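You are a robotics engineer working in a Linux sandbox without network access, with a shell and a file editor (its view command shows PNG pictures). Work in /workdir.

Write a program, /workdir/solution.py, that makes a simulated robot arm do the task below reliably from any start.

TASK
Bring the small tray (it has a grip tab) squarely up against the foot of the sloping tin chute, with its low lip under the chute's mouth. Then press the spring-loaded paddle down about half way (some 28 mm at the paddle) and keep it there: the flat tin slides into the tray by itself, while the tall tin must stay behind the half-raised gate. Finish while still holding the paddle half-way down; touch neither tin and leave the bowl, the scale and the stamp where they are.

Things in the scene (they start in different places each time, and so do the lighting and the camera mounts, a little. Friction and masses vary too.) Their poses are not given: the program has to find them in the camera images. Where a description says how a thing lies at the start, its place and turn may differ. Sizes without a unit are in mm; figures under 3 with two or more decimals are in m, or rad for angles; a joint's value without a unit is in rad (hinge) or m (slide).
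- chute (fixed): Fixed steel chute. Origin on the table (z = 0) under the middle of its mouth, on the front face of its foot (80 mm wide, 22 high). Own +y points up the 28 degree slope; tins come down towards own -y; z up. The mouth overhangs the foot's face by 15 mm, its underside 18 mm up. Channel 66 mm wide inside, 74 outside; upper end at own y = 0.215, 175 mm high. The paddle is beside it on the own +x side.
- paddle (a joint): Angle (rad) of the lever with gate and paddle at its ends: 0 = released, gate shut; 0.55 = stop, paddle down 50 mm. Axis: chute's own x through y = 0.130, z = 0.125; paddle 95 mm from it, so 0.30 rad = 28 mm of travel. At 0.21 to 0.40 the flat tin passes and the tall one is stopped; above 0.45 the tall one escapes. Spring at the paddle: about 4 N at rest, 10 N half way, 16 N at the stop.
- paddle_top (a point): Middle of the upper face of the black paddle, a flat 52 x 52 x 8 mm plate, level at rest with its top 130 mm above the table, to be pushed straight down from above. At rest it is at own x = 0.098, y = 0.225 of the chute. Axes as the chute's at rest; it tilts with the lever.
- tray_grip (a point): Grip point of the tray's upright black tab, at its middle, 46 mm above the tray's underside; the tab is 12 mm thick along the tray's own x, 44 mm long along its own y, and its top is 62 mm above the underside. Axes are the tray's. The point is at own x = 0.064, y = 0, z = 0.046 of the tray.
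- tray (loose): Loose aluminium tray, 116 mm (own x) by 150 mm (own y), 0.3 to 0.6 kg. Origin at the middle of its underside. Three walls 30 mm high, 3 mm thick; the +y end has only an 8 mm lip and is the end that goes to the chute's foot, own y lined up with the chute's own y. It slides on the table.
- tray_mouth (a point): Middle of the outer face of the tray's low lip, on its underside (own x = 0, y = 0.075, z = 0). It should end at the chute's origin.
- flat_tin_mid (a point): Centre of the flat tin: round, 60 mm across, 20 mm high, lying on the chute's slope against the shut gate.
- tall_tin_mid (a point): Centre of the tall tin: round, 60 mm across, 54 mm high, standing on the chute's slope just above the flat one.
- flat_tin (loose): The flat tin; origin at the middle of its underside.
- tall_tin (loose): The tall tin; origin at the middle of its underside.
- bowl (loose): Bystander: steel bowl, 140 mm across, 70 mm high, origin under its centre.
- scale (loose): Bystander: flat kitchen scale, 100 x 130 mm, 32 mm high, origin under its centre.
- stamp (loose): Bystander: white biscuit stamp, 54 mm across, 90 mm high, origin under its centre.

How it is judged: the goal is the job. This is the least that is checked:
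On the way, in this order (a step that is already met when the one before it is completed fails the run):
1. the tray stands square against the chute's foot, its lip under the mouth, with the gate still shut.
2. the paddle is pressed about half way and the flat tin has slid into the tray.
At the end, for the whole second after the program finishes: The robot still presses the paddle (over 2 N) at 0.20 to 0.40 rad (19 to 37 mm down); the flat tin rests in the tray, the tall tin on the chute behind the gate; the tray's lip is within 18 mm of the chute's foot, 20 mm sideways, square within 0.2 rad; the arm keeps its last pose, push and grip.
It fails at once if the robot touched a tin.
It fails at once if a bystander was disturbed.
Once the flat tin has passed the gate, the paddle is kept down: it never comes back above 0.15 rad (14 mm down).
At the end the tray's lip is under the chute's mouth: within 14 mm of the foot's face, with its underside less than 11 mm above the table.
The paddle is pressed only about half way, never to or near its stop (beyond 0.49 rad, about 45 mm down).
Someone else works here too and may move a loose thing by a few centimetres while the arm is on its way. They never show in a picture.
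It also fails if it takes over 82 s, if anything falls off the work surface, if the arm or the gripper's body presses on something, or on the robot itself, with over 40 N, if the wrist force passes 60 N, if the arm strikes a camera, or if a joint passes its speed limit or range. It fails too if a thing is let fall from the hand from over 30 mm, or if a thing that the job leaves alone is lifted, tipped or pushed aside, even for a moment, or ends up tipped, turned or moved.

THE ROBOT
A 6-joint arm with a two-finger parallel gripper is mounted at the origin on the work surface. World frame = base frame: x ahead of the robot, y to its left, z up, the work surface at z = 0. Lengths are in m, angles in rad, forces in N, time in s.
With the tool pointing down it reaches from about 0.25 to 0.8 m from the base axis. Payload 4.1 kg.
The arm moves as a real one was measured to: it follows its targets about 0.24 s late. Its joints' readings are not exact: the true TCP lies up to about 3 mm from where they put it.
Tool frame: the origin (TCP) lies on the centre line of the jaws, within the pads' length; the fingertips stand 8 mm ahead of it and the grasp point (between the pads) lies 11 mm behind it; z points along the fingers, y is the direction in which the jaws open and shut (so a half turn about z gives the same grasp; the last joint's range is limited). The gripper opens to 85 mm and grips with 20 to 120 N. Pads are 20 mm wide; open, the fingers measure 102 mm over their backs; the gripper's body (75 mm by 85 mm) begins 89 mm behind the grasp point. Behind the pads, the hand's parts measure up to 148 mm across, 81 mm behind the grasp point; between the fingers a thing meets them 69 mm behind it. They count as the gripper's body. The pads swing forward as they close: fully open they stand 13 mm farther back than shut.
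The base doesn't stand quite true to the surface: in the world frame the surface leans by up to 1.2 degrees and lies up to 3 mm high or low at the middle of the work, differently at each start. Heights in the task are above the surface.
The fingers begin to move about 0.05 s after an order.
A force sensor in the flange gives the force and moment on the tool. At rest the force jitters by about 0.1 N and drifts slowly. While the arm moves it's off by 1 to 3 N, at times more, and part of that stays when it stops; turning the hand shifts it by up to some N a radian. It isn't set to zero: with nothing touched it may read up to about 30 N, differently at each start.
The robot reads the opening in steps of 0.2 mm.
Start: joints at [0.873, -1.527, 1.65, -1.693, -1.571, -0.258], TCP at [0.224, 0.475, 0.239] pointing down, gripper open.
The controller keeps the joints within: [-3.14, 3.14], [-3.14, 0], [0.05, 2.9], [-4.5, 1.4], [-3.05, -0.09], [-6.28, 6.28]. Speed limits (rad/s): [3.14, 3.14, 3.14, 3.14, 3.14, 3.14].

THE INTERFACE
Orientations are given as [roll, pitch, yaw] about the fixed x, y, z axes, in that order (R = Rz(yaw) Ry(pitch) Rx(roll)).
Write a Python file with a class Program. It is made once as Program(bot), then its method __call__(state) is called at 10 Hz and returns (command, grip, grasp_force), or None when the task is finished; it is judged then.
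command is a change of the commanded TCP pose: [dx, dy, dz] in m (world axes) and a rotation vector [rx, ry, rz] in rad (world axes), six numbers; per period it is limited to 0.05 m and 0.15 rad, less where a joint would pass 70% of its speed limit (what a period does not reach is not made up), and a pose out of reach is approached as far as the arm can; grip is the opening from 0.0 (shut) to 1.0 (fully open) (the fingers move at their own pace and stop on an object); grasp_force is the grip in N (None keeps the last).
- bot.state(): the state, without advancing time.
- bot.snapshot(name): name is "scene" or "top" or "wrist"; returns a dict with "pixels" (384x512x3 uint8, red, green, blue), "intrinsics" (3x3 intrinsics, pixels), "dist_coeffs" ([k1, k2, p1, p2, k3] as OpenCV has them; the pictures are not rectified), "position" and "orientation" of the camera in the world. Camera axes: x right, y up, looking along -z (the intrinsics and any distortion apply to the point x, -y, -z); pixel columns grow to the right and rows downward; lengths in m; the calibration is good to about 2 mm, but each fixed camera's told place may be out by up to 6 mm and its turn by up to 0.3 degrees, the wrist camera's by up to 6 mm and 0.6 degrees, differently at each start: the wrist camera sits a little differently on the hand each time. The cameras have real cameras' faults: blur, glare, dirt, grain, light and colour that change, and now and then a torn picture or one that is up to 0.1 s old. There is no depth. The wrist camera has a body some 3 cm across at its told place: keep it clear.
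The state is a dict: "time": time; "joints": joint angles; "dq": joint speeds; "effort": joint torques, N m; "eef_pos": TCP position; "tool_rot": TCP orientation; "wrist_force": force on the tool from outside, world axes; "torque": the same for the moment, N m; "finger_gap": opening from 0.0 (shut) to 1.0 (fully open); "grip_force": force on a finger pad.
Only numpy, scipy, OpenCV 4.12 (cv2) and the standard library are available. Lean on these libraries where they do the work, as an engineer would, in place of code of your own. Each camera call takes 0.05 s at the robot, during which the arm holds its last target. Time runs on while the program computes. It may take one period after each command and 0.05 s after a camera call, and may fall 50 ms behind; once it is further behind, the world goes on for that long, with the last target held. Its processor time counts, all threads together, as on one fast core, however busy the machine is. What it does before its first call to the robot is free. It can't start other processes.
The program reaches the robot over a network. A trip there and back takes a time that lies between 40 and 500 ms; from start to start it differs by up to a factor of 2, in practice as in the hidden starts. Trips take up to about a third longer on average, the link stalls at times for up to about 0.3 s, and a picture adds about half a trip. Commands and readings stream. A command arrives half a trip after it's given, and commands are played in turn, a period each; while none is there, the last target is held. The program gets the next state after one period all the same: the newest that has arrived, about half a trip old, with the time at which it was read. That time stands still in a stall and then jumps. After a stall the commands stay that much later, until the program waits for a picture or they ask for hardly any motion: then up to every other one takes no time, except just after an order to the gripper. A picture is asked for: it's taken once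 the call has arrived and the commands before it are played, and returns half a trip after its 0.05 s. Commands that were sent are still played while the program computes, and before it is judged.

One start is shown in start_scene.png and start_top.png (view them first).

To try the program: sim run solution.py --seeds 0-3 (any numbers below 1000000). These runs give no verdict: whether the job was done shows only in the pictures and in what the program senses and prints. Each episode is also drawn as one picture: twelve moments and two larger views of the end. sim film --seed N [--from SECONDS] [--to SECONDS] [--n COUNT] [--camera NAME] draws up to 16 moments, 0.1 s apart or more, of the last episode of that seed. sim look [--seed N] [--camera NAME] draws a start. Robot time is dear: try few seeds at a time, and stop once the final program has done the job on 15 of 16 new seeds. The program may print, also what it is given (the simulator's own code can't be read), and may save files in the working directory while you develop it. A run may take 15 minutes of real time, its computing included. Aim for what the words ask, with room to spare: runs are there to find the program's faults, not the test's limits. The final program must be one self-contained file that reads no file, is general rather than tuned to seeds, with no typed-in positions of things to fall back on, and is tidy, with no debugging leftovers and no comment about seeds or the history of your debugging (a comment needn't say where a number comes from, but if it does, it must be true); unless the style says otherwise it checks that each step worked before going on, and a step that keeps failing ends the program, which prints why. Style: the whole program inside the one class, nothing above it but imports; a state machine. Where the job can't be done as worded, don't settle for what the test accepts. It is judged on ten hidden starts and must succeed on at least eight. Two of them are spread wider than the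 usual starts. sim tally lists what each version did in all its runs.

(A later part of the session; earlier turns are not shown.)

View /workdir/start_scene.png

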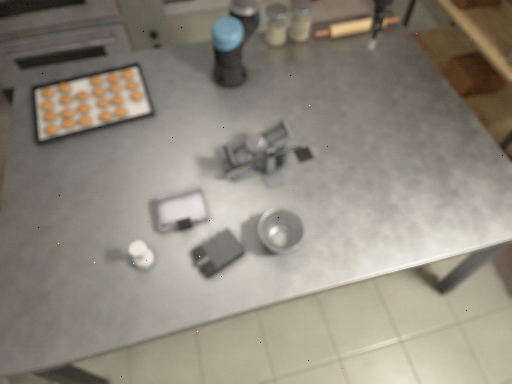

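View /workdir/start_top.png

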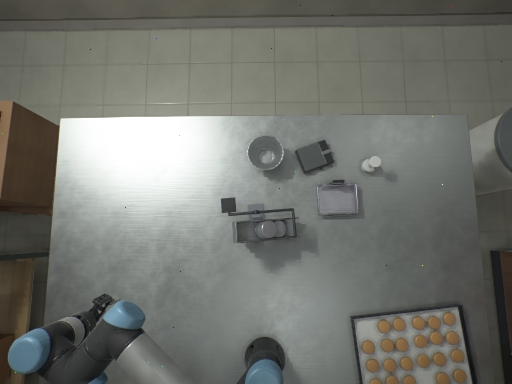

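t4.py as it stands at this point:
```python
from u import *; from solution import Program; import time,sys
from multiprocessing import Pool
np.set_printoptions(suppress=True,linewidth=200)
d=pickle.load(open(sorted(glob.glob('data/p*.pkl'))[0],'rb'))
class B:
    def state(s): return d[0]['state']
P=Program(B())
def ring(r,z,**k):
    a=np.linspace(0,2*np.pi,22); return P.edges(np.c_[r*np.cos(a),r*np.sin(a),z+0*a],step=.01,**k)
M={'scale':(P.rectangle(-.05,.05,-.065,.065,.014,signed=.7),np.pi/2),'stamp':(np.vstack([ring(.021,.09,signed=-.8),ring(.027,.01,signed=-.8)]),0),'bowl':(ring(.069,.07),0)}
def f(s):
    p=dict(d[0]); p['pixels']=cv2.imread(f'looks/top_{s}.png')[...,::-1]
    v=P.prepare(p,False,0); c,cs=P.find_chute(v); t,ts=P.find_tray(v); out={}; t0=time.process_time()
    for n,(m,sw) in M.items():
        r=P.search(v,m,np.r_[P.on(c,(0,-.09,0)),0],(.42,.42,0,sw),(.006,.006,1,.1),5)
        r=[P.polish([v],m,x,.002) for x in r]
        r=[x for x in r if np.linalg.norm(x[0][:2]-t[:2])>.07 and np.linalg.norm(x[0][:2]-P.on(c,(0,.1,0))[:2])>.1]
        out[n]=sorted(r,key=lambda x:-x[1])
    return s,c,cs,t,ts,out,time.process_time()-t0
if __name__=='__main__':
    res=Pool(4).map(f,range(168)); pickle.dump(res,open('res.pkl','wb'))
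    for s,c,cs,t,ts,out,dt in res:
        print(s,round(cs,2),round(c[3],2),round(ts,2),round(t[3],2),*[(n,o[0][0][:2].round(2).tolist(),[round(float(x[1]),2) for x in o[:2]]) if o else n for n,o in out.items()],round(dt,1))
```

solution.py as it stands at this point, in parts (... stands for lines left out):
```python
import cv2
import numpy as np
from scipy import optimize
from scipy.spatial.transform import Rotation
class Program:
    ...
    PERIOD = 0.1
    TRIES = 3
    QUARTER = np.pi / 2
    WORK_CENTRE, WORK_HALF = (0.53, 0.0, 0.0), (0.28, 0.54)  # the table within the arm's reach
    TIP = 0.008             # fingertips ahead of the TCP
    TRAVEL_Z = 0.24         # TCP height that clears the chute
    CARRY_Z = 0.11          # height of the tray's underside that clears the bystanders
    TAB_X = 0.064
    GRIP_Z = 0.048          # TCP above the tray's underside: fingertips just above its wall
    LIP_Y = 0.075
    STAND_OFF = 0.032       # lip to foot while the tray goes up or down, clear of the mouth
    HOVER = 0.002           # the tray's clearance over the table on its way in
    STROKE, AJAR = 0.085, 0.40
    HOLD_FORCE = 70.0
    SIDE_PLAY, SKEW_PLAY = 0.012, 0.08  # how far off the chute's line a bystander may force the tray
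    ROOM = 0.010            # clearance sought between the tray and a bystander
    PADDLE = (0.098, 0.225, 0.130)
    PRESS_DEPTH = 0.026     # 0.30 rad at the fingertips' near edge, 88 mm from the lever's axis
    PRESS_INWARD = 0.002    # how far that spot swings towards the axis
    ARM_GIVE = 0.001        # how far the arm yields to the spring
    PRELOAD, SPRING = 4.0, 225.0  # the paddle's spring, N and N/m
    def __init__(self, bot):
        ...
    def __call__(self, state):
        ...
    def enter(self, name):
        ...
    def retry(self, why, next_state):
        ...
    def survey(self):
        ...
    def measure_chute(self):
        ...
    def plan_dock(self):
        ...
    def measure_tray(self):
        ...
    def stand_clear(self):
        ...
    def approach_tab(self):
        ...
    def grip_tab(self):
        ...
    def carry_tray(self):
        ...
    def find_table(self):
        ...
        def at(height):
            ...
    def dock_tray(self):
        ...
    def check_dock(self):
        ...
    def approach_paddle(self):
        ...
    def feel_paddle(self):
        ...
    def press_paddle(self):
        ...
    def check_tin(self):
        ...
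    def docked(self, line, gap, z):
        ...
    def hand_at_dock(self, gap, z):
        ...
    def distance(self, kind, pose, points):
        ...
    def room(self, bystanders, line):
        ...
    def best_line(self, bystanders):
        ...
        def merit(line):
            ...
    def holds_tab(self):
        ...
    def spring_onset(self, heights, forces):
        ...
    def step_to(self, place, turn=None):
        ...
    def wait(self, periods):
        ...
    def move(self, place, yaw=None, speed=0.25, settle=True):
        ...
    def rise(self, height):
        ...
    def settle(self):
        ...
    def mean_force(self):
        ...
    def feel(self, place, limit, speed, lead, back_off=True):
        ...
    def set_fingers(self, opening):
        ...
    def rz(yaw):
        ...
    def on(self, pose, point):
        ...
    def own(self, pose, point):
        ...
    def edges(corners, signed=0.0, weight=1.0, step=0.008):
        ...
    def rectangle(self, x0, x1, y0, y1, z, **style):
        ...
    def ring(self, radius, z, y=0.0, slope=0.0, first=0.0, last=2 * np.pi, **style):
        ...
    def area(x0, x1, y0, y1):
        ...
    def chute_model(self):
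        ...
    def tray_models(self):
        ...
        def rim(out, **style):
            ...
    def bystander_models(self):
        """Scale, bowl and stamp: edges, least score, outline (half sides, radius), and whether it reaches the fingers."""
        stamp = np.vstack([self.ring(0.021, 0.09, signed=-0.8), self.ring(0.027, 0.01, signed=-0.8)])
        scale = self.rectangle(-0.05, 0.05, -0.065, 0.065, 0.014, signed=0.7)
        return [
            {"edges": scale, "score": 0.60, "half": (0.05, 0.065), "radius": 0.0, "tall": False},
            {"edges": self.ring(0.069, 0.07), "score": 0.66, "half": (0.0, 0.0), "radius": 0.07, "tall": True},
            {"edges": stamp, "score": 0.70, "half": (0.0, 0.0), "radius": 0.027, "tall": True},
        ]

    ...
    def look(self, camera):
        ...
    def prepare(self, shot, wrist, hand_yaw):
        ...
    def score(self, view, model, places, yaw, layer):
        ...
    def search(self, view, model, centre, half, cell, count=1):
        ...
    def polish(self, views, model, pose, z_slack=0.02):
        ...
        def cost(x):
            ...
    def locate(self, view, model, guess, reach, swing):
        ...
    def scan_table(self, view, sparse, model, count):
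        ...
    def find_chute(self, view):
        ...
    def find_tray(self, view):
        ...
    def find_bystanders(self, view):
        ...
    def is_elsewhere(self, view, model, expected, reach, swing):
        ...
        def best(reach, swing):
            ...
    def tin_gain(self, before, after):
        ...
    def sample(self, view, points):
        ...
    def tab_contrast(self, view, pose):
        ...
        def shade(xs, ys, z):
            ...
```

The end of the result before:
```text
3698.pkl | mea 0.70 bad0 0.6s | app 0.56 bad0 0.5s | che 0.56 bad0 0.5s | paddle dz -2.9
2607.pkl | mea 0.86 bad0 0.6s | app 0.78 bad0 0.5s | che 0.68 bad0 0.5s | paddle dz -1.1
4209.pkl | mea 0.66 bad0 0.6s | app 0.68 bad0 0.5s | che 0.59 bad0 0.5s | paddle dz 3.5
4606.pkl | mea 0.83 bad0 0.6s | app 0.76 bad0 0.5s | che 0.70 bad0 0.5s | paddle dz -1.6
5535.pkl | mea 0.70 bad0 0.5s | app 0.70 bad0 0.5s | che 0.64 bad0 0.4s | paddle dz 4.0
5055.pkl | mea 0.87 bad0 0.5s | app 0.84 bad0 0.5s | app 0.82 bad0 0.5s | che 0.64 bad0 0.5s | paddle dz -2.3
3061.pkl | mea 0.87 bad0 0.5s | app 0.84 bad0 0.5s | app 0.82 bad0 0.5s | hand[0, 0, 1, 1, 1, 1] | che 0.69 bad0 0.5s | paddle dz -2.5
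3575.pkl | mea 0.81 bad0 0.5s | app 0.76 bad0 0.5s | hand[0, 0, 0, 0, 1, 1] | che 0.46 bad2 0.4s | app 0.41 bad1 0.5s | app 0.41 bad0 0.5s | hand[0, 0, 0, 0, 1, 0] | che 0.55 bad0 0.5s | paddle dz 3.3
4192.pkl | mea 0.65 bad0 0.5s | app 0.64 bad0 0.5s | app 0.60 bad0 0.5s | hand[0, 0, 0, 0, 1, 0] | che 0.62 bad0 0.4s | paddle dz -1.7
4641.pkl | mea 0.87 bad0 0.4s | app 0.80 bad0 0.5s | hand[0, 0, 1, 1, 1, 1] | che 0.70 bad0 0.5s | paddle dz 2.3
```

```bash
cd /workdir; cat > t10.py <<'E'
from t4 import *
E0=P.chute_edges; n=len(P.rectangle(0.072,0.124,0.199,0.251,0.128)); lever=E0[:np.argmax((E0[:,7]==1))]
def rot(m,a):
    Rx=R.from_euler('x',-a); m=m.copy(); m[:,:3]=Rx.apply(m[:,:3]-[0,.13,.125])+[0,.13,.125]; m[:,3:6]=Rx.apply(m[:,3:6]); return m
A=np.arange(-.1,.56,.005)
for f in sorted(glob.glob('data/r*'))[2:]:
    r=pickle.load(open(f,'rb')); S=r['S']; c=r['chute']
    sc=[p for p in S if not p['wrist'] and p['position'][0]>1]
    v0=P.prepare(sc[0],False,0); v1=P.prepare(sc[-1],False,0)
    q,=P.search(v0,E0,c,(.015,.015,0,.02),(.001,.001,1,.01)); g=lever[lever[:,1]<.1]
    a=[A[np.argmax([P.score(v,rot(g,a),q[:3],q[3],'sharp')[0] for a in A])] for v in(v0,v1)]
    P.camera_error=r['e']; w=P.prepare(S[-1],True,S[-1]['yaw'])
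    tcp=P.own(c,S[-1]['now']['eef_pos'])
    print(f[-8:],np.round(a,3),'diff',round(a[1]-a[0],3),'tcp',tcp.round(4))
E
python3 t10.py
```

```text
3698.pkl [0.045 0.305] diff 0.26 tcp [0.0984 0.2232 0.1095]
4209.pkl [0.035 0.27 ] diff 0.235 tcp [0.0985 0.2232 0.1157]
4606.pkl [0.045 0.285] diff 0.24 tcp [0.0985 0.2232 0.11  ]
5055.pkl [0.05 0.3 ] diff 0.25 tcp [0.0985 0.2231 0.1099]
5535.pkl [0.015 0.335] diff 0.32 tcp [0.0986 0.2231 0.1161]
3061.pkl [0.05 0.3 ] diff 0.25 tcp [0.0985 0.223  0.1096]
3575.pkl [0.06  0.315] diff 0.255 tcp [0.0986 0.2229 0.1157]
4192.pkl [0.045 0.345] diff 0.3 tcp [0.0986 0.2232 0.1107]
4641.pkl [-0.015  0.3  ] diff 0.315 tcp [0.0986 0.2231 0.1149]
```

```bash
cd /workdir; sed -n 1,330p solution.py; sim run solution.py --seeds 2000-2003
```

```text
import cv2
import numpy as np
from scipy import optimize
from scipy.spatial.transform import Rotation


class Program:
    """Docks the tray at the chute, then holds the paddle half way down.

    A state machine: each state is a generator that yields one command per period and
    returns the name of the next state. A thing's pose is [x, y, z, yaw] in the world;
    poses come from fitting models of the things' edges to the pictures.
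    """

    PERIOD = 0.1
    TRIES = 3
    QUARTER = np.pi / 2
    WORK_CENTRE, WORK_HALF = (0.53, 0.0, 0.0), (0.28, 0.54)  # the table within the arm's reach

    TIP = 0.008             # fingertips ahead of the TCP
    TRAVEL_Z = 0.24         # TCP height that clears the chute
    CARRY_Z = 0.11          # height of the tray's underside that clears the bystanders
    TAB_X = 0.064
    GRIP_Z = 0.048          # TCP above the tray's underside: fingertips just above its wall
    LIP_Y = 0.075
    STAND_OFF = 0.032       # lip to foot while the tray goes up or down, clear of the mouth
    HOVER = 0.002           # the tray's clearance over the table on its way in
    STROKE, AJAR = 0.085, 0.40
    HOLD_FORCE = 70.0
    SIDE_PLAY, SKEW_PLAY = 0.012, 0.08  # how far off the chute's line a bystander may force the tray
    ROOM = 0.010            # clearance sought between the tray and a bystander

    PADDLE = (0.098, 0.225, 0.130)
    PRESS_DEPTH = 0.026     # 0.30 rad at the fingertips' near edge, 88 mm from the lever's axis
    PRESS_INWARD = 0.002    # how far that spot swings towards the axis
    ARM_GIVE = 0.001        # how far the arm yields to the spring
    PRELOAD, SPRING = 4.0, 225.0  # the paddle's spring, N and N/m

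    def __init__(self, bot):
        cv2.setNumThreads(1)
        self.chute_edges = self.chute_model()
        self.tray_outline, self.tray_edges = self.tray_models()
        self.bystander_kinds = self.bystander_models()
        self.tin_edges = self.ring(0.03, 0.023)
        self.tray_area = np.vstack([self.area(-0.058, 0.058, -0.075, 0.075), self.area(0.058, 0.070, -0.022, 0.022)])
        self.finger_area = self.area(0.070, 0.100, -0.016, 0.016)
        self.bot = bot
        self.now = bot.state()
        self.target = np.array(self.now["eef_pos"], float)
        self.target_turn = Rotation.from_euler("xyz", self.now["tool_rot"])
        self.opening, self.squeeze = 1.0, self.HOLD_FORCE
        self.camera_error = np.zeros(3)  # of the wrist camera's told place, in the hand's level axes
        self.top_error = np.zeros(3)     # of places seen by the top camera, near the chute
        self.chute = self.tray = self.tray_view = None
        self.top_view = self.top_chute = self.views_before = None
        self.line = (0.0, 0.0)           # the tray's (side, skew) to the chute on its way in
        self.crowded = self.dock_doubted = False
        self.table_z = self.paddle_top = self.rest_force = None
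        self.failures = {}
        self.enter("survey")

    # ------------------------------------------------------------------ state machine

    def __call__(self, state):
        self.now = state
        while self.state is not None:
            try:
                return next(self.steps), self.opening, self.squeeze
            except StopIteration as finished:
                self.enter(finished.value)
            except RuntimeError as error:
                print(f"Gave up in state {self.state}: {error}")
                self.enter(None)
        return None

    def enter(self, name):
        self.state = name
        self.steps = getattr(self, name)() if name else None

    def retry(self, why, next_state):
        """Counts a failure of the present state and names the state to go on with."""
        self.failures[self.state] = self.failures.get(self.state, 0) + 1
        if self.failures[self.state] >= self.TRIES:
            raise RuntimeError(f"{why}, {self.TRIES} times")
        print(f"{self.state}: {why}; trying again")
        return next_state

    # ------------------------------------------------------------------ states

    def survey(self):
        """Finds the chute and the tray roughly, in the top camera's picture."""
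        yield from self.wait(1)
        view = self.look("top")
        chute, chute_score = self.find_chute(view)
        tray, tray_score = self.find_tray(view)
        if chute_score < 0.5 or tray_score < 0.7:
            return self.retry("the chute or the tray is not in the top picture", "survey")
        self.chute, self.tray = chute, tray
        self.top_view, self.top_chute = view, chute
        return "measure_chute"

    def measure_chute(self):
        """Measures the chute twice, a quarter turn apart, which also shows the wrist camera's error."""
        yield from self.rise(self.TRAVEL_Z)
        self.camera_error = np.zeros(3)
        poses, turns = [], []
        for spot, turn in (((-0.01, 0.07, 0.31), 0.0), ((0.04, 0.075, 0.35), self.QUARTER)):
            yield from self.move(self.on(self.chute, spot), self.chute[3] + turn)
            pose, score = self.locate(self.look("wrist"), self.chute_edges, self.chute, 0.024, 0.04)
            if score < 0.22:
                return self.retry("the wrist camera does not see the chute", "measure_chute")
            poses.append(pose)
            turns.append(self.rz(self.chute[3] + turn)[:2, :2])
        apart = poses[0] - poses[1]
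        if np.linalg.norm(apart[:3]) > 0.022 or abs(apart[3]) > 0.04:
            return self.retry("the two views of the chute disagree", "measure_chute")
        self.camera_error[:2] = np.linalg.solve(turns[0] - turns[1], apart[:2])
        self.chute = np.mean(poses, axis=0)
        self.chute[:2] = poses[0][:2] - turns[0] @ self.camera_error[:2]
        middle = self.chute_edges[:, :3].mean(axis=0)
        self.top_error[:2] = (self.on(self.top_chute, middle) - self.on(self.chute, middle))[:2]
        return "plan_dock"

    def plan_dock(self):
        """Measures any bystander beside the dock and picks a way in that keeps clear of it."""
        near = []
        for kind, pose in self.find_bystanders(self.top_view):
            pose[:3] += [0, 0, self.chute[2]] - self.top_error
            if self.room([(kind, pose)], (0.0, 0.0)) < 0.03:
                turn = self.chute[3] + self.QUARTER
                yield from self.move(pose[:3] + self.rz(turn) @ [-0.05, 0, 0.28], turn)
                seen, score = self.locate(self.look("wrist"), kind["edges"], pose, 0.03, 0.12)
                near.append((kind, seen if score > 0.35 else pose))
        if near:
            self.crowded, self.line = True, self.best_line(near)
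            room = self.room(near, self.line)
            print(f"Bystander beside the dock: {room * 1000:.0f} mm to spare at {self.line[0] * 1000:.0f} mm sideways, {self.line[1]:.2f} rad")
            if room < 0:
                raise RuntimeError("a bystander leaves the tray no room at the chute's foot")
        return "measure_tray"

    def measure_tray(self):
        """Looks at the whole tray from above, wherever it may have been pushed."""
        yield from self.rise(self.TRAVEL_Z)
        self.opening = self.AJAR
        yield from self.move(self.on(self.tray, (0.03, -0.05, self.TRAVEL_Z)), self.tray[3] + self.QUARTER)
        self.tray_view = self.look("wrist")
        pose, score = self.locate(self.tray_view, self.tray_edges, self.tray, 0.07, 0.45)
        if score < 0.3:
            return self.retry("the wrist camera does not see the tray", "stand_clear")
        self.tray = pose
        return "approach_tab"

    def stand_clear(self):
        """Takes the arm out of the top camera's view and finds the tray anew."""
        yield from self.rise(self.TRAVEL_Z + 0.05)
        yield from self.move(self.on(self.chute, (0.0, 0.33, self.TRAVEL_Z + 0.05)))
        tray, score = self.find_tray(self.look("top"))
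        if score < 0.7:
            return self.retry("the tray is not in the top picture", "stand_clear")
        self.tray = tray
        return "measure_tray"

    def approach_tab(self):
        """Takes a last look from just above the tab."""
        yield from self.move(self.on(self.tray, (self.TAB_X, -0.045, 0.115)), self.tray[3] + self.QUARTER)
        view = self.look("wrist")
        pose, score = self.locate(view, self.tray_edges, self.tray, 0.05, 0.3)
        if score < 0.25:
            return self.retry("lost sight of the tray", "measure_tray")
        moved = np.linalg.norm(pose[:2] - self.tray[:2]) > 0.006 or abs(pose[3] - self.tray[3]) > 0.05
        earlier, self.tray_view = self.tray_view, view
        if moved:
            self.tray = pose
            return self.retry("the tray has moved", "approach_tab")
        self.tray, _ = self.polish([view, earlier], self.tray_edges, pose)
        return "grip_tab"

    def grip_tab(self):
        """Straddles the tab and shuts the fingers on it."""
        above, grip = (self.on(self.tray, (self.TAB_X, 0.0, z)) for z in (0.078, self.GRIP_Z))
        yield from self.move(above, self.tray[3] + self.QUARTER, speed=0.10)
        if (yield from self.feel(grip, 5.0, speed=0.015, lead=0.004)):
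            return self.retry("a finger met something on the way down", "measure_tray")
        yield from self.settle()
        gap = yield from self.set_fingers(0.0)
        if not self.holds_tab():
            yield from self.set_fingers(self.AJAR)
            return self.retry(f"the fingers shut to {gap * 1000:.0f} mm, not on the tab", "measure_tray")
        if self.is_elsewhere(self.look("wrist"), self.tray_edges, self.tray, 0.036, 0.06):
            yield from self.set_fingers(self.AJAR)
            return self.retry("the fingers are off the tab's middle", "measure_tray")
        return "carry_tray"

    def carry_tray(self):
        """Lifts the tray over the bystanders and brings it down in front of the chute."""
        front = [self.own(self.chute, self.on(self.tray, (x, self.LIP_Y, 0.0))) for x in (-0.058, 0.058)]
        overlap = max(p[1] for p in front) + self.STAND_OFF
        if overlap > 0 and min(abs(p[0]) for p in front) < 0.09:
            yield from self.move(self.target + [0, 0, self.HOVER], settle=False)
            yield from self.move(self.target - self.rz(self.chute[3]) @ [0, overlap, 0], speed=0.05, settle=False)
        high, turn = self.hand_at_dock(self.STAND_OFF, self.chute[2] + self.CARRY_Z)
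        yield from self.move([*self.target[:2], high[2]], speed=0.12, settle=False)
        yield from self.move(high, turn, speed=0.15)
        if not self.holds_tab():
            return self.retry("the tab has left the fingers", "stand_clear")
        return "find_table"

    def find_table(self):
        """Lowers the tray until the table bears it; beside a bystander, by feel from higher up."""
        def at(height):
            return self.hand_at_dock(self.STAND_OFF, self.chute[2] + height)[0]

        yield from self.move(at(0.042 if self.crowded else 0.009), speed=0.10)
        if self.crowded:
            if (yield from self.feel(at(0.009), 4.5, speed=0.015, lead=0.004)):
                yield from self.move(at(self.CARRY_Z), speed=0.10)
                raise RuntimeError("something is under the tray")
            yield from self.settle()
        if not (yield from self.feel(at(-0.018), 4.5, speed=0.008, lead=0.0025)):
            raise RuntimeError("the tray did not meet the table")
        self.table_z = self.target[2] - self.GRIP_Z
        return "dock_tray"

    def dock_tray(self):
        """Moves the lip in under the mouth until it meets the foot, sets the tray down and lets go."""
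        height = self.table_z + self.HOVER
        yield from self.move(*self.hand_at_dock(self.STAND_OFF, height), settle=False)
        yield from self.move(*self.hand_at_dock(0.024 if self.crowded else 0.009, height), speed=0.03)
        beyond, _ = self.hand_at_dock(-0.012, height)
        if not (yield from self.feel(beyond, 4.5, speed=0.008, lead=0.003)):
            raise RuntimeError("the lip did not meet the chute's foot")
        yield from self.move(self.target - [0, 0, self.HOVER])
        yield from self.set_fingers(self.AJAR)
        yield from self.move(self.target + [0, 0, 0.045], speed=0.10, settle=False)
        self.tray = self.docked(self.line, 0.0, self.table_z)
        return "check_dock"

    def check_dock(self):
        """Checks from above that the tray stands square against the foot."""
        self.opening = self.AJAR
        yield from self.move(self.on(self.tray, (0.04, -0.04, 0.19)), self.tray[3] + self.QUARTER)
        self.tray_view = self.look("wrist")
        pose, score = self.locate(self.tray_view, self.tray_edges, self.tray, 0.05, 0.3)
        if score < 0.22:
            return self.retry("the wrist camera does not see the tray", "check_dock")
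        self.tray = pose
        side, gap, _ = self.own(self.chute, self.on(pose, (0.0, self.LIP_Y, 0.0)))
        skew = pose[3] - self.chute[3]
        print(f"Tray's lip: {-gap * 1000:.1f} mm from the foot, {side * 1000:.1f} mm sideways, {skew:.3f} rad askew")
        if abs(side - self.line[0]) > 0.009 or abs(gap) > 0.009 or abs(skew - self.line[1]) > 0.07:
            return self.retry("the tray is not square against the foot", "approach_tab")
        return "approach_paddle"

    def approach_paddle(self):
        """Brings the shut fingers over the paddle and checks that the tray has stayed in place."""
        self.opening, self.squeeze = 0.0, 60.0
        x, y, z = self.PADDLE
        yield from self.rise(self.TRAVEL_Z)
        yield from self.move(self.on(self.chute, (x, y, self.TRAVEL_Z)), self.chute[3], settle=False)
        yield from self.move(self.on(self.chute, (x, y, z + self.TIP + 0.015)), speed=0.12)
        self.views_before = [self.look("top"), self.look("scene")]
        expected = self.tray + np.r_[self.top_error, 0.0]
        if not self.dock_doubted and self.is_elsewhere(self.views_before[0], self.tray_outline, expected, 0.05, 0.27):
            self.dock_doubted = True  # the arm can hide part of the tray, so the wrist camera has the last word
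            yield from self.rise(self.TRAVEL_Z + 0.02)
            return self.retry("the tray seems to have left the foot", "check_dock")
        return "feel_paddle"

    def feel_paddle(self):
        """Presses the paddle a little, short of opening the gate, to learn its height."""
        x, y, z = self.PADDLE
        self.rest_force = yield from self.mean_force()
        lowest = self.on(self.chute, (x, y, z + self.TIP - 0.022))
        trace = yield from self.feel(lowest, 5.5, speed=0.010, lead=0.005, back_off=False)
        if not trace:
            return self.retry("the fingers did not meet the paddle", "approach_paddle")
        self.paddle_top = self.spring_onset(*np.transpose(trace))
        if abs(self.paddle_top - (self.chute[2] + z + self.TIP)) > 0.012:
            return self.retry("the paddle was not felt where it was seen", "approach_paddle")
        return "press_paddle"

    def press_paddle(self):
        """Follows the paddle's arc half way down."""
        x, y, _ = self.PADDLE
        goal = self.on(self.chute, (x, y - self.PRESS_INWARD, 0.0))
        goal[2] = self.paddle_top - self.PRESS_DEPTH - self.ARM_GIVE
        yield from self.move(goal, speed=0.03)
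        push = ((yield from self.mean_force()) - self.rest_force)[2]
        print(f"Paddle: fingertips {(self.paddle_top - self.now['eef_pos'][2]) * 1000:.1f} mm down, {push:.1f} N")
        if not 5.0 < push < 18.0:
            raise RuntimeError(f"{push:.1f} N is not the spring's force half way down")
        return "check_tin"

    def check_tin(self):
        """Keeps the paddle down and looks for the flat tin; if it sticks, opens the gate a touch more."""
        yield from self.wait(6)
        views = [self.look("top"), self.look("scene")]
        if sum(map(self.tin_gain, self.views_before, views)) > 0.4:
            print("Done: the flat tin is in the tray and the paddle is held")
            return None
        again = self.retry("the flat tin is not seen in the tray", "check_tin")
        yield from self.move(self.target - [0, 0, 0.0015])
        return again

    # ------------------------------------------------------------------ docking and pressing

    def docked(self, line, gap, z):
        """The tray's pose with its lip `gap` from the foot; `line` is its (side, skew) to the chute."""
        side, skew = line
        yaw = self.chute[3] + skew
        centre = self.on(self.chute, (side, -gap, 0.0)) - self.rz(yaw) @ [0, self.LIP_Y, 0]
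        return np.r_[centre[:2], z, yaw]

    def hand_at_dock(self, gap, z):
        """The TCP's place and yaw that hold the tray on its line."""
        tray = self.docked(self.line, gap, z)
        return self.on(tray, (self.TAB_X, 0.0, self.GRIP_Z)), tray[3] + self.QUARTER

    def distance(self, kind, pose, points):
        """From the nearest of the points to a bystander's outline, seen from above; negative inside it."""
        over = np.abs(self.own(pose, points)[:, :2]) - kind["half"]
        return (np.linalg.norm(np.maximum(over, 0), axis=1) + np.minimum(over.max(axis=1), 0)).min() - kind["radius"]

    def room(self, bystanders, line):
        """The least clearance of the held tray, and of the fingers, on the way in along a line."""
        least = np.inf
        for kind, pose in bystanders:
            area = np.vstack([self.tray_area, self.finger_area]) if kind["tall"] else self.tray_area
            swept = np.vstack([self.on(self.docked(line, gap, 0.0), area) for gap in (0.0, self.STAND_OFF)])
seed 2000: ran (44.48 s, 4.22 s of it while the program computed)
  peaks (forces smoothed over 0.04 s; joint_speed as a share of its limit): {'wrist_N': 15.16, 'joint_speed': 0.55}; upsets: ['tray was moved 18 mm at 10.4 s']
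  printed:
    Tray's lip: 2.9 mm from the foot, -1.3 mm sideways, 0.003 rad askew
    Paddle: fingertips 25.7 mm down, 12.1 N
    Done: the flat tin is in the tray and the paddle is held
seed 2001: ran (44.78 s, 4.26 s of it while the program computed)
  peaks (forces smoothed over 0.04 s; joint_speed as a share of its limit): {'wrist_N': 20.36, 'joint_speed': 0.57}
  printed:
    Tray's lip: 3.7 mm from the foot, -2.1 mm sideways, 0.002 rad askew
    Paddle: fingertips 25.9 mm down, 11.8 N
    Done: the flat tin is in the tray and the paddle is held
seed 2002: ran (45.92 s, 3.21 s of it while the program computed)
  peaks (forces smoothed over 0.04 s; joint_speed as a share of its limit): {'wrist_N': 20.07, 'joint_speed': 0.54}
  printed:
    Tray's lip: 0.8 mm from the foot, -0.2 mm sideways, 0.002 rad askew
    Paddle: fingertips 25.6 mm down, 12.0 N
    Done: the flat tin is in the tray and the paddle is held
seed 2003: ran (12.47 s, 3.27 s of it while the program computed)
  peaks (forces smoothed over 0.04 s; joint_speed as a share of its limit): {'wrist_N': 1.56, 'joint_speed': 0.39}
  printed:
    Bystander beside the dock: -2 mm to spare at -12 mm sideways, -0.08 rad
    Gave up in state plan_dock: a bystander leaves the tray no room at the chute's foot
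seed 2000 drawn, picture: /workdir/pics/film_19_2000.png
seed 2001 drawn, picture: /workdir/pics/film_19_2001.png
seed 2002 drawn, picture: /workdir/pics/film_19_2002.png
seed 2003 drawn, picture: /workdir/pics/film_19_2003.png
4 run
```

View /workdir/pics/film_19_2003.png

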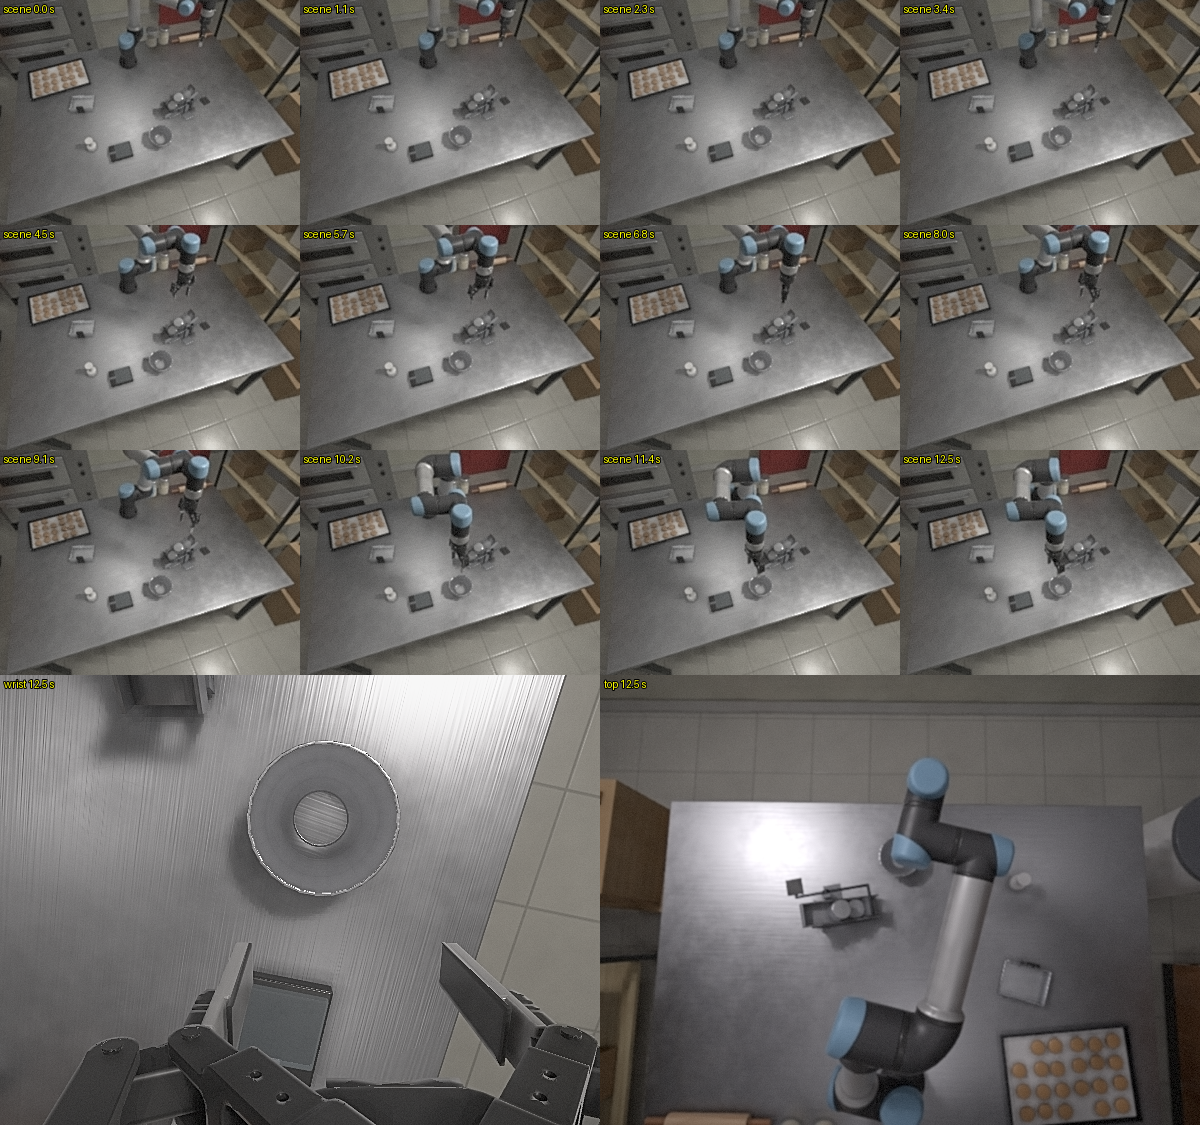

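```bash
cd /workdir; cat > t11.py <<'E'
from t4 import *
res=pickle.load(open('res.pkl','rb')); rows=[]
for s,c,cs,t,ts,out,dt in res:
    for n in ('stamp','bowl','scale'):
        p=out[n][0][0]
        if n=='stamp' and p[1]>-.2: continue
        q=P.own(t,p[:3]); 
        if n=='scale': dd=P.distance(P.bystander_kinds[0],p,P.on(t,P.area(.07,.09,-.011,.011)))
        else: dd=np.linalg.norm(P.area(.07,.109 if n=='stamp' else .093,-.016,.016)[:,:2]-q[:2],axis=1).min()-(.021 if n=='stamp' else .07)
        rows.append((round(dd*1e3),s,n,(q[:2]*1e3).round()))
for r in sorted(rows,key=lambda r:r[0])[:16]: print(r)
r=pickle.load(open(sorted(glob.glob('data/r*'))[-1],'rb')); p=[p for p in r['S'] if p['st']=='grip_tab'][0]; p2=[p for p in r['S'] if p['st']=='approach_tab'][0]
im=np.hstack([(255*(cv2.resize(x['pixels'][150:,150:,::-1],None,fx=2.7,fy=2.7,interpolation=cv2.INTER_CUBIC)/255)**.6).astype('u1') for x in(p,p2)]); cv2.imwrite('m.png',im)
E
python3 t11.py
```

View /workdir/m.png

```text
(-1, 5, 'stamp', array([129.,  -3.]))
(6, 111, 'stamp', array([136., -12.]))
(7, 160, 'scale', array([148.,  -6.]))
(8, 128, 'stamp', array([137., -23.]))
(11, 123, 'scale', array([150., -21.]))
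(12, 80, 'scale', array([160.,  73.]))
(13, 24, 'stamp', array([141., -26.]))
(13, 45, 'stamp', array([137., -35.]))
(16, 130, 'stamp', array([139., -38.]))
(19, 2, 'scale', array([171.,  19.]))
(20, 42, 'scale', array([160.,  -2.]))
(21, 163, 'scale', array([159.,  35.]))
(22, 125, 'scale', array([164., -29.]))
(23, 148, 'scale', array([147., -99.]))
(27, 93, 'scale', array([167., -33.]))
(29, 25, 'scale', array([ 140., -109.]))
```

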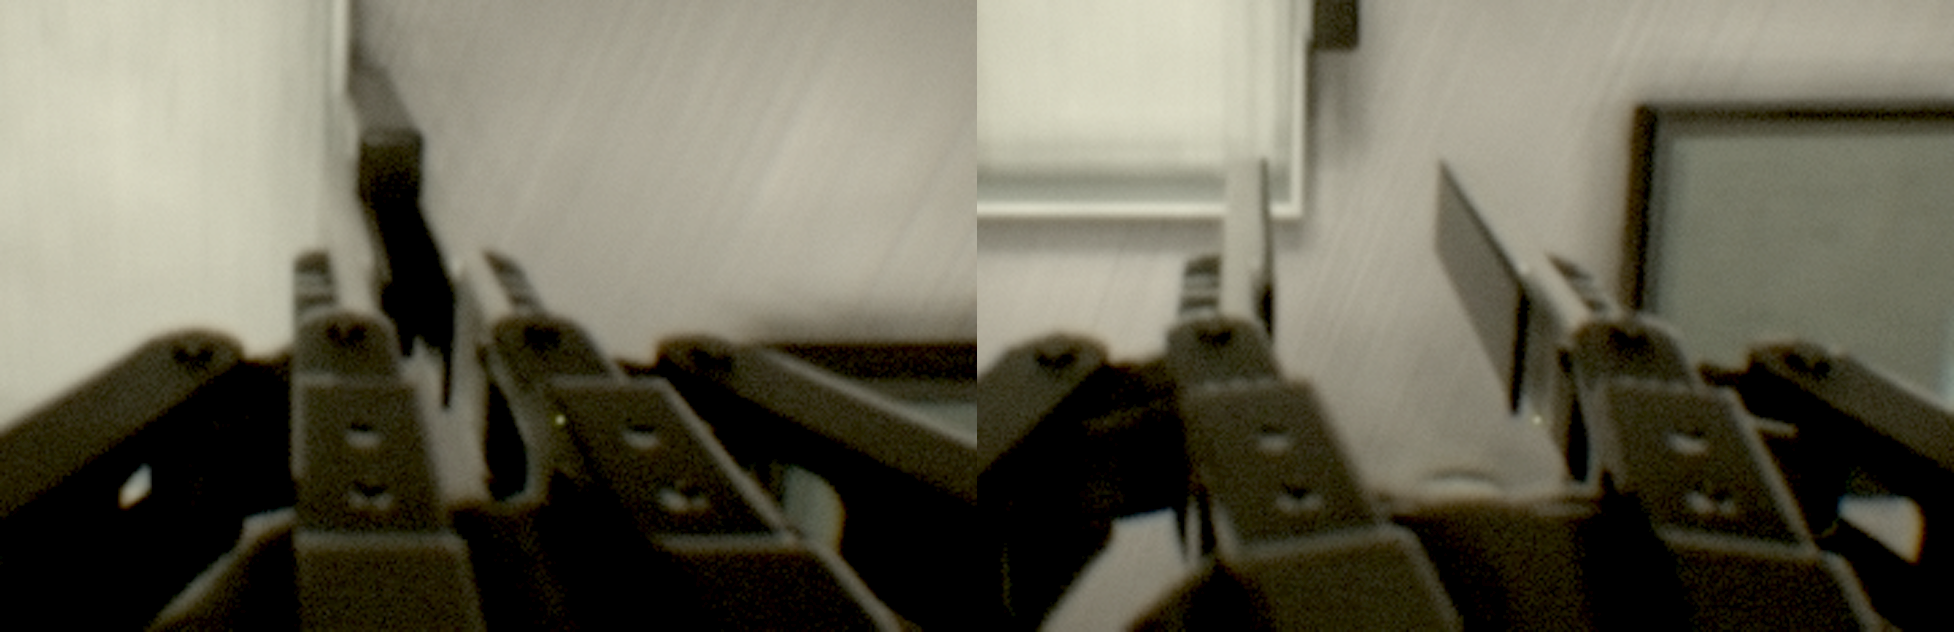

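```bash
cd /workdir; python3 - <<'E'
s=open('solution.py').read()
def rep(a,b):
    global s
    assert s.count(a)==1,a
    s=s.replace(a,b)
rep('''    STROKE, AJAR = 0.085, 0.40
''','''    STROKE = 0.085
    AJAR, LOOSE = 0.35, 0.26  # openings that straddle the tab, and that just let it go
''')
rep('''        self.finger_area = self.area(0.070, 0.100, -0.016, 0.016)
''','')
rep('''        self.opening, self.squeeze = 1.0, self.HOLD_FORCE
''','''        self.opening, self.squeeze = 1.0, self.HOLD_FORCE
        self.grip_z = self.GRIP_Z
''')
rep("(0.078, self.GRIP_Z)","(0.078, self.grip_z)")
rep("self.target[2] - self.GRIP_Z","self.target[2] - self.grip_z")
rep("(self.TAB_X, 0.0, self.GRIP_Z)","(self.TAB_X, 0.0, self.grip_z)")
rep('''            return self.retry("a finger met''','''            self.grip_z = self.GRIP_Z + 0.004
            return self.retry("a finger met''')
rep('''        yield from self.set_fingers(self.AJAR)
        yield from self.move(self.target + [0, 0, 0.045]''','''        yield from self.set_fingers(self.LOOSE)
        yield from self.move(self.target + [0, 0, 0.045]''')
rep('''        self.opening = self.AJAR
        yield from self.move(self.on(self.tray, (0.04, -0.04, 0.19))''','''        yield from self.move(self.on(self.tray, (0.04, -0.04, 0.19))''')
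rep('''        self.opening = self.AJAR
        yield from self.move(self.on(self.tray, (0.03''','''        yield from self.move(self.on(self.tray, (0.03''')
rep('''just above the tab."""
''','''just above the tab."""
        self.opening = self.AJAR
''')
rep('''        yield from self.rise(self.TRAVEL_Z)
        yield from self.move(self.on(self.tray, (0.03''','''        yield from self.rise(self.TRAVEL_Z)
        self.opening = self.AJAR
        yield from self.move(self.on(self.tray, (0.03''')
rep('''np.vstack([self.tray_area, self.finger_area]) if kind["tall"] else self.tray_area''','''np.vstack([self.tray_area, self.area(0.064, kind["hand"], -0.012, 0.012)])''')
rep('''edges, least score, outline (half sides, radius), and whether it reaches the fingers."""''','''edges, least score and outline (half sides, radius).

        "hand" is about how far out, in the tray's own x, the tab and fingers reach below the thing's top.
        """''')
rep('"radius": 0.0, "tall": False','"radius": 0.0, "hand": 0.070')
rep('"radius": 0.07, "tall": True','"radius": 0.07, "hand": 0.090')
rep('"radius": 0.027, "tall": True','"radius": 0.027, "hand": 0.100')
rep('''"""Lifts the tray over the bystanders and brings it down in front of the chute."""''','''"""Draws the tray clear of the mouth if need be, then lifts it over the bystanders to the chute."""''')
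open('solution.py','w').write(s)
E
for s in 2003 114; do sim run solution.py --seeds $s; done; sim tally | tail -2
```

```text
seed 2003: ran (53.24 s, 4.1 s of it while the program computed)
  peaks (forces smoothed over 0.04 s; joint_speed as a share of its limit): {'wrist_N': 16.35, 'joint_speed': 0.55}
  printed:
    Bystander beside the dock: 8 mm to spare at -12 mm sideways, -0.08 rad
    Tray's lip: 3.2 mm from the foot, -13.1 mm sideways, -0.067 rad askew
    Paddle: fingertips 25.5 mm down, 11.9 N
    Done: the flat tin is in the tray and the paddle is held
seed 2003 drawn, picture: /workdir/pics/film_20_2003.png
1 run
seed 114: ran (12.0 s, 2.11 s of it while the program computed)
  peaks (forces smoothed over 0.04 s; joint_speed as a share of its limit): {'wrist_N': 1.12, 'joint_speed': 0.39}
  printed:
    Bystander beside the dock: -0 mm to spare at -12 mm sideways, -0.08 rad
    Gave up in state plan_dock: a bystander leaves the tray no room at the chute's foot
seed 114 drawn, picture: /workdir/pics/film_21_114.png
1 run
version 7, solution.py: 4 runs, on seeds 2000-2003; peak wrist force 20 N, highest fall 5 mm, largest shift of a thing to be left alone 0 mm
version 8, solution.py as it stands: 2 runs, on seeds 114,2003; peak wrist force 16 N, highest fall 5 mm, largest shift of a thing to be left alone 0 mm
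```

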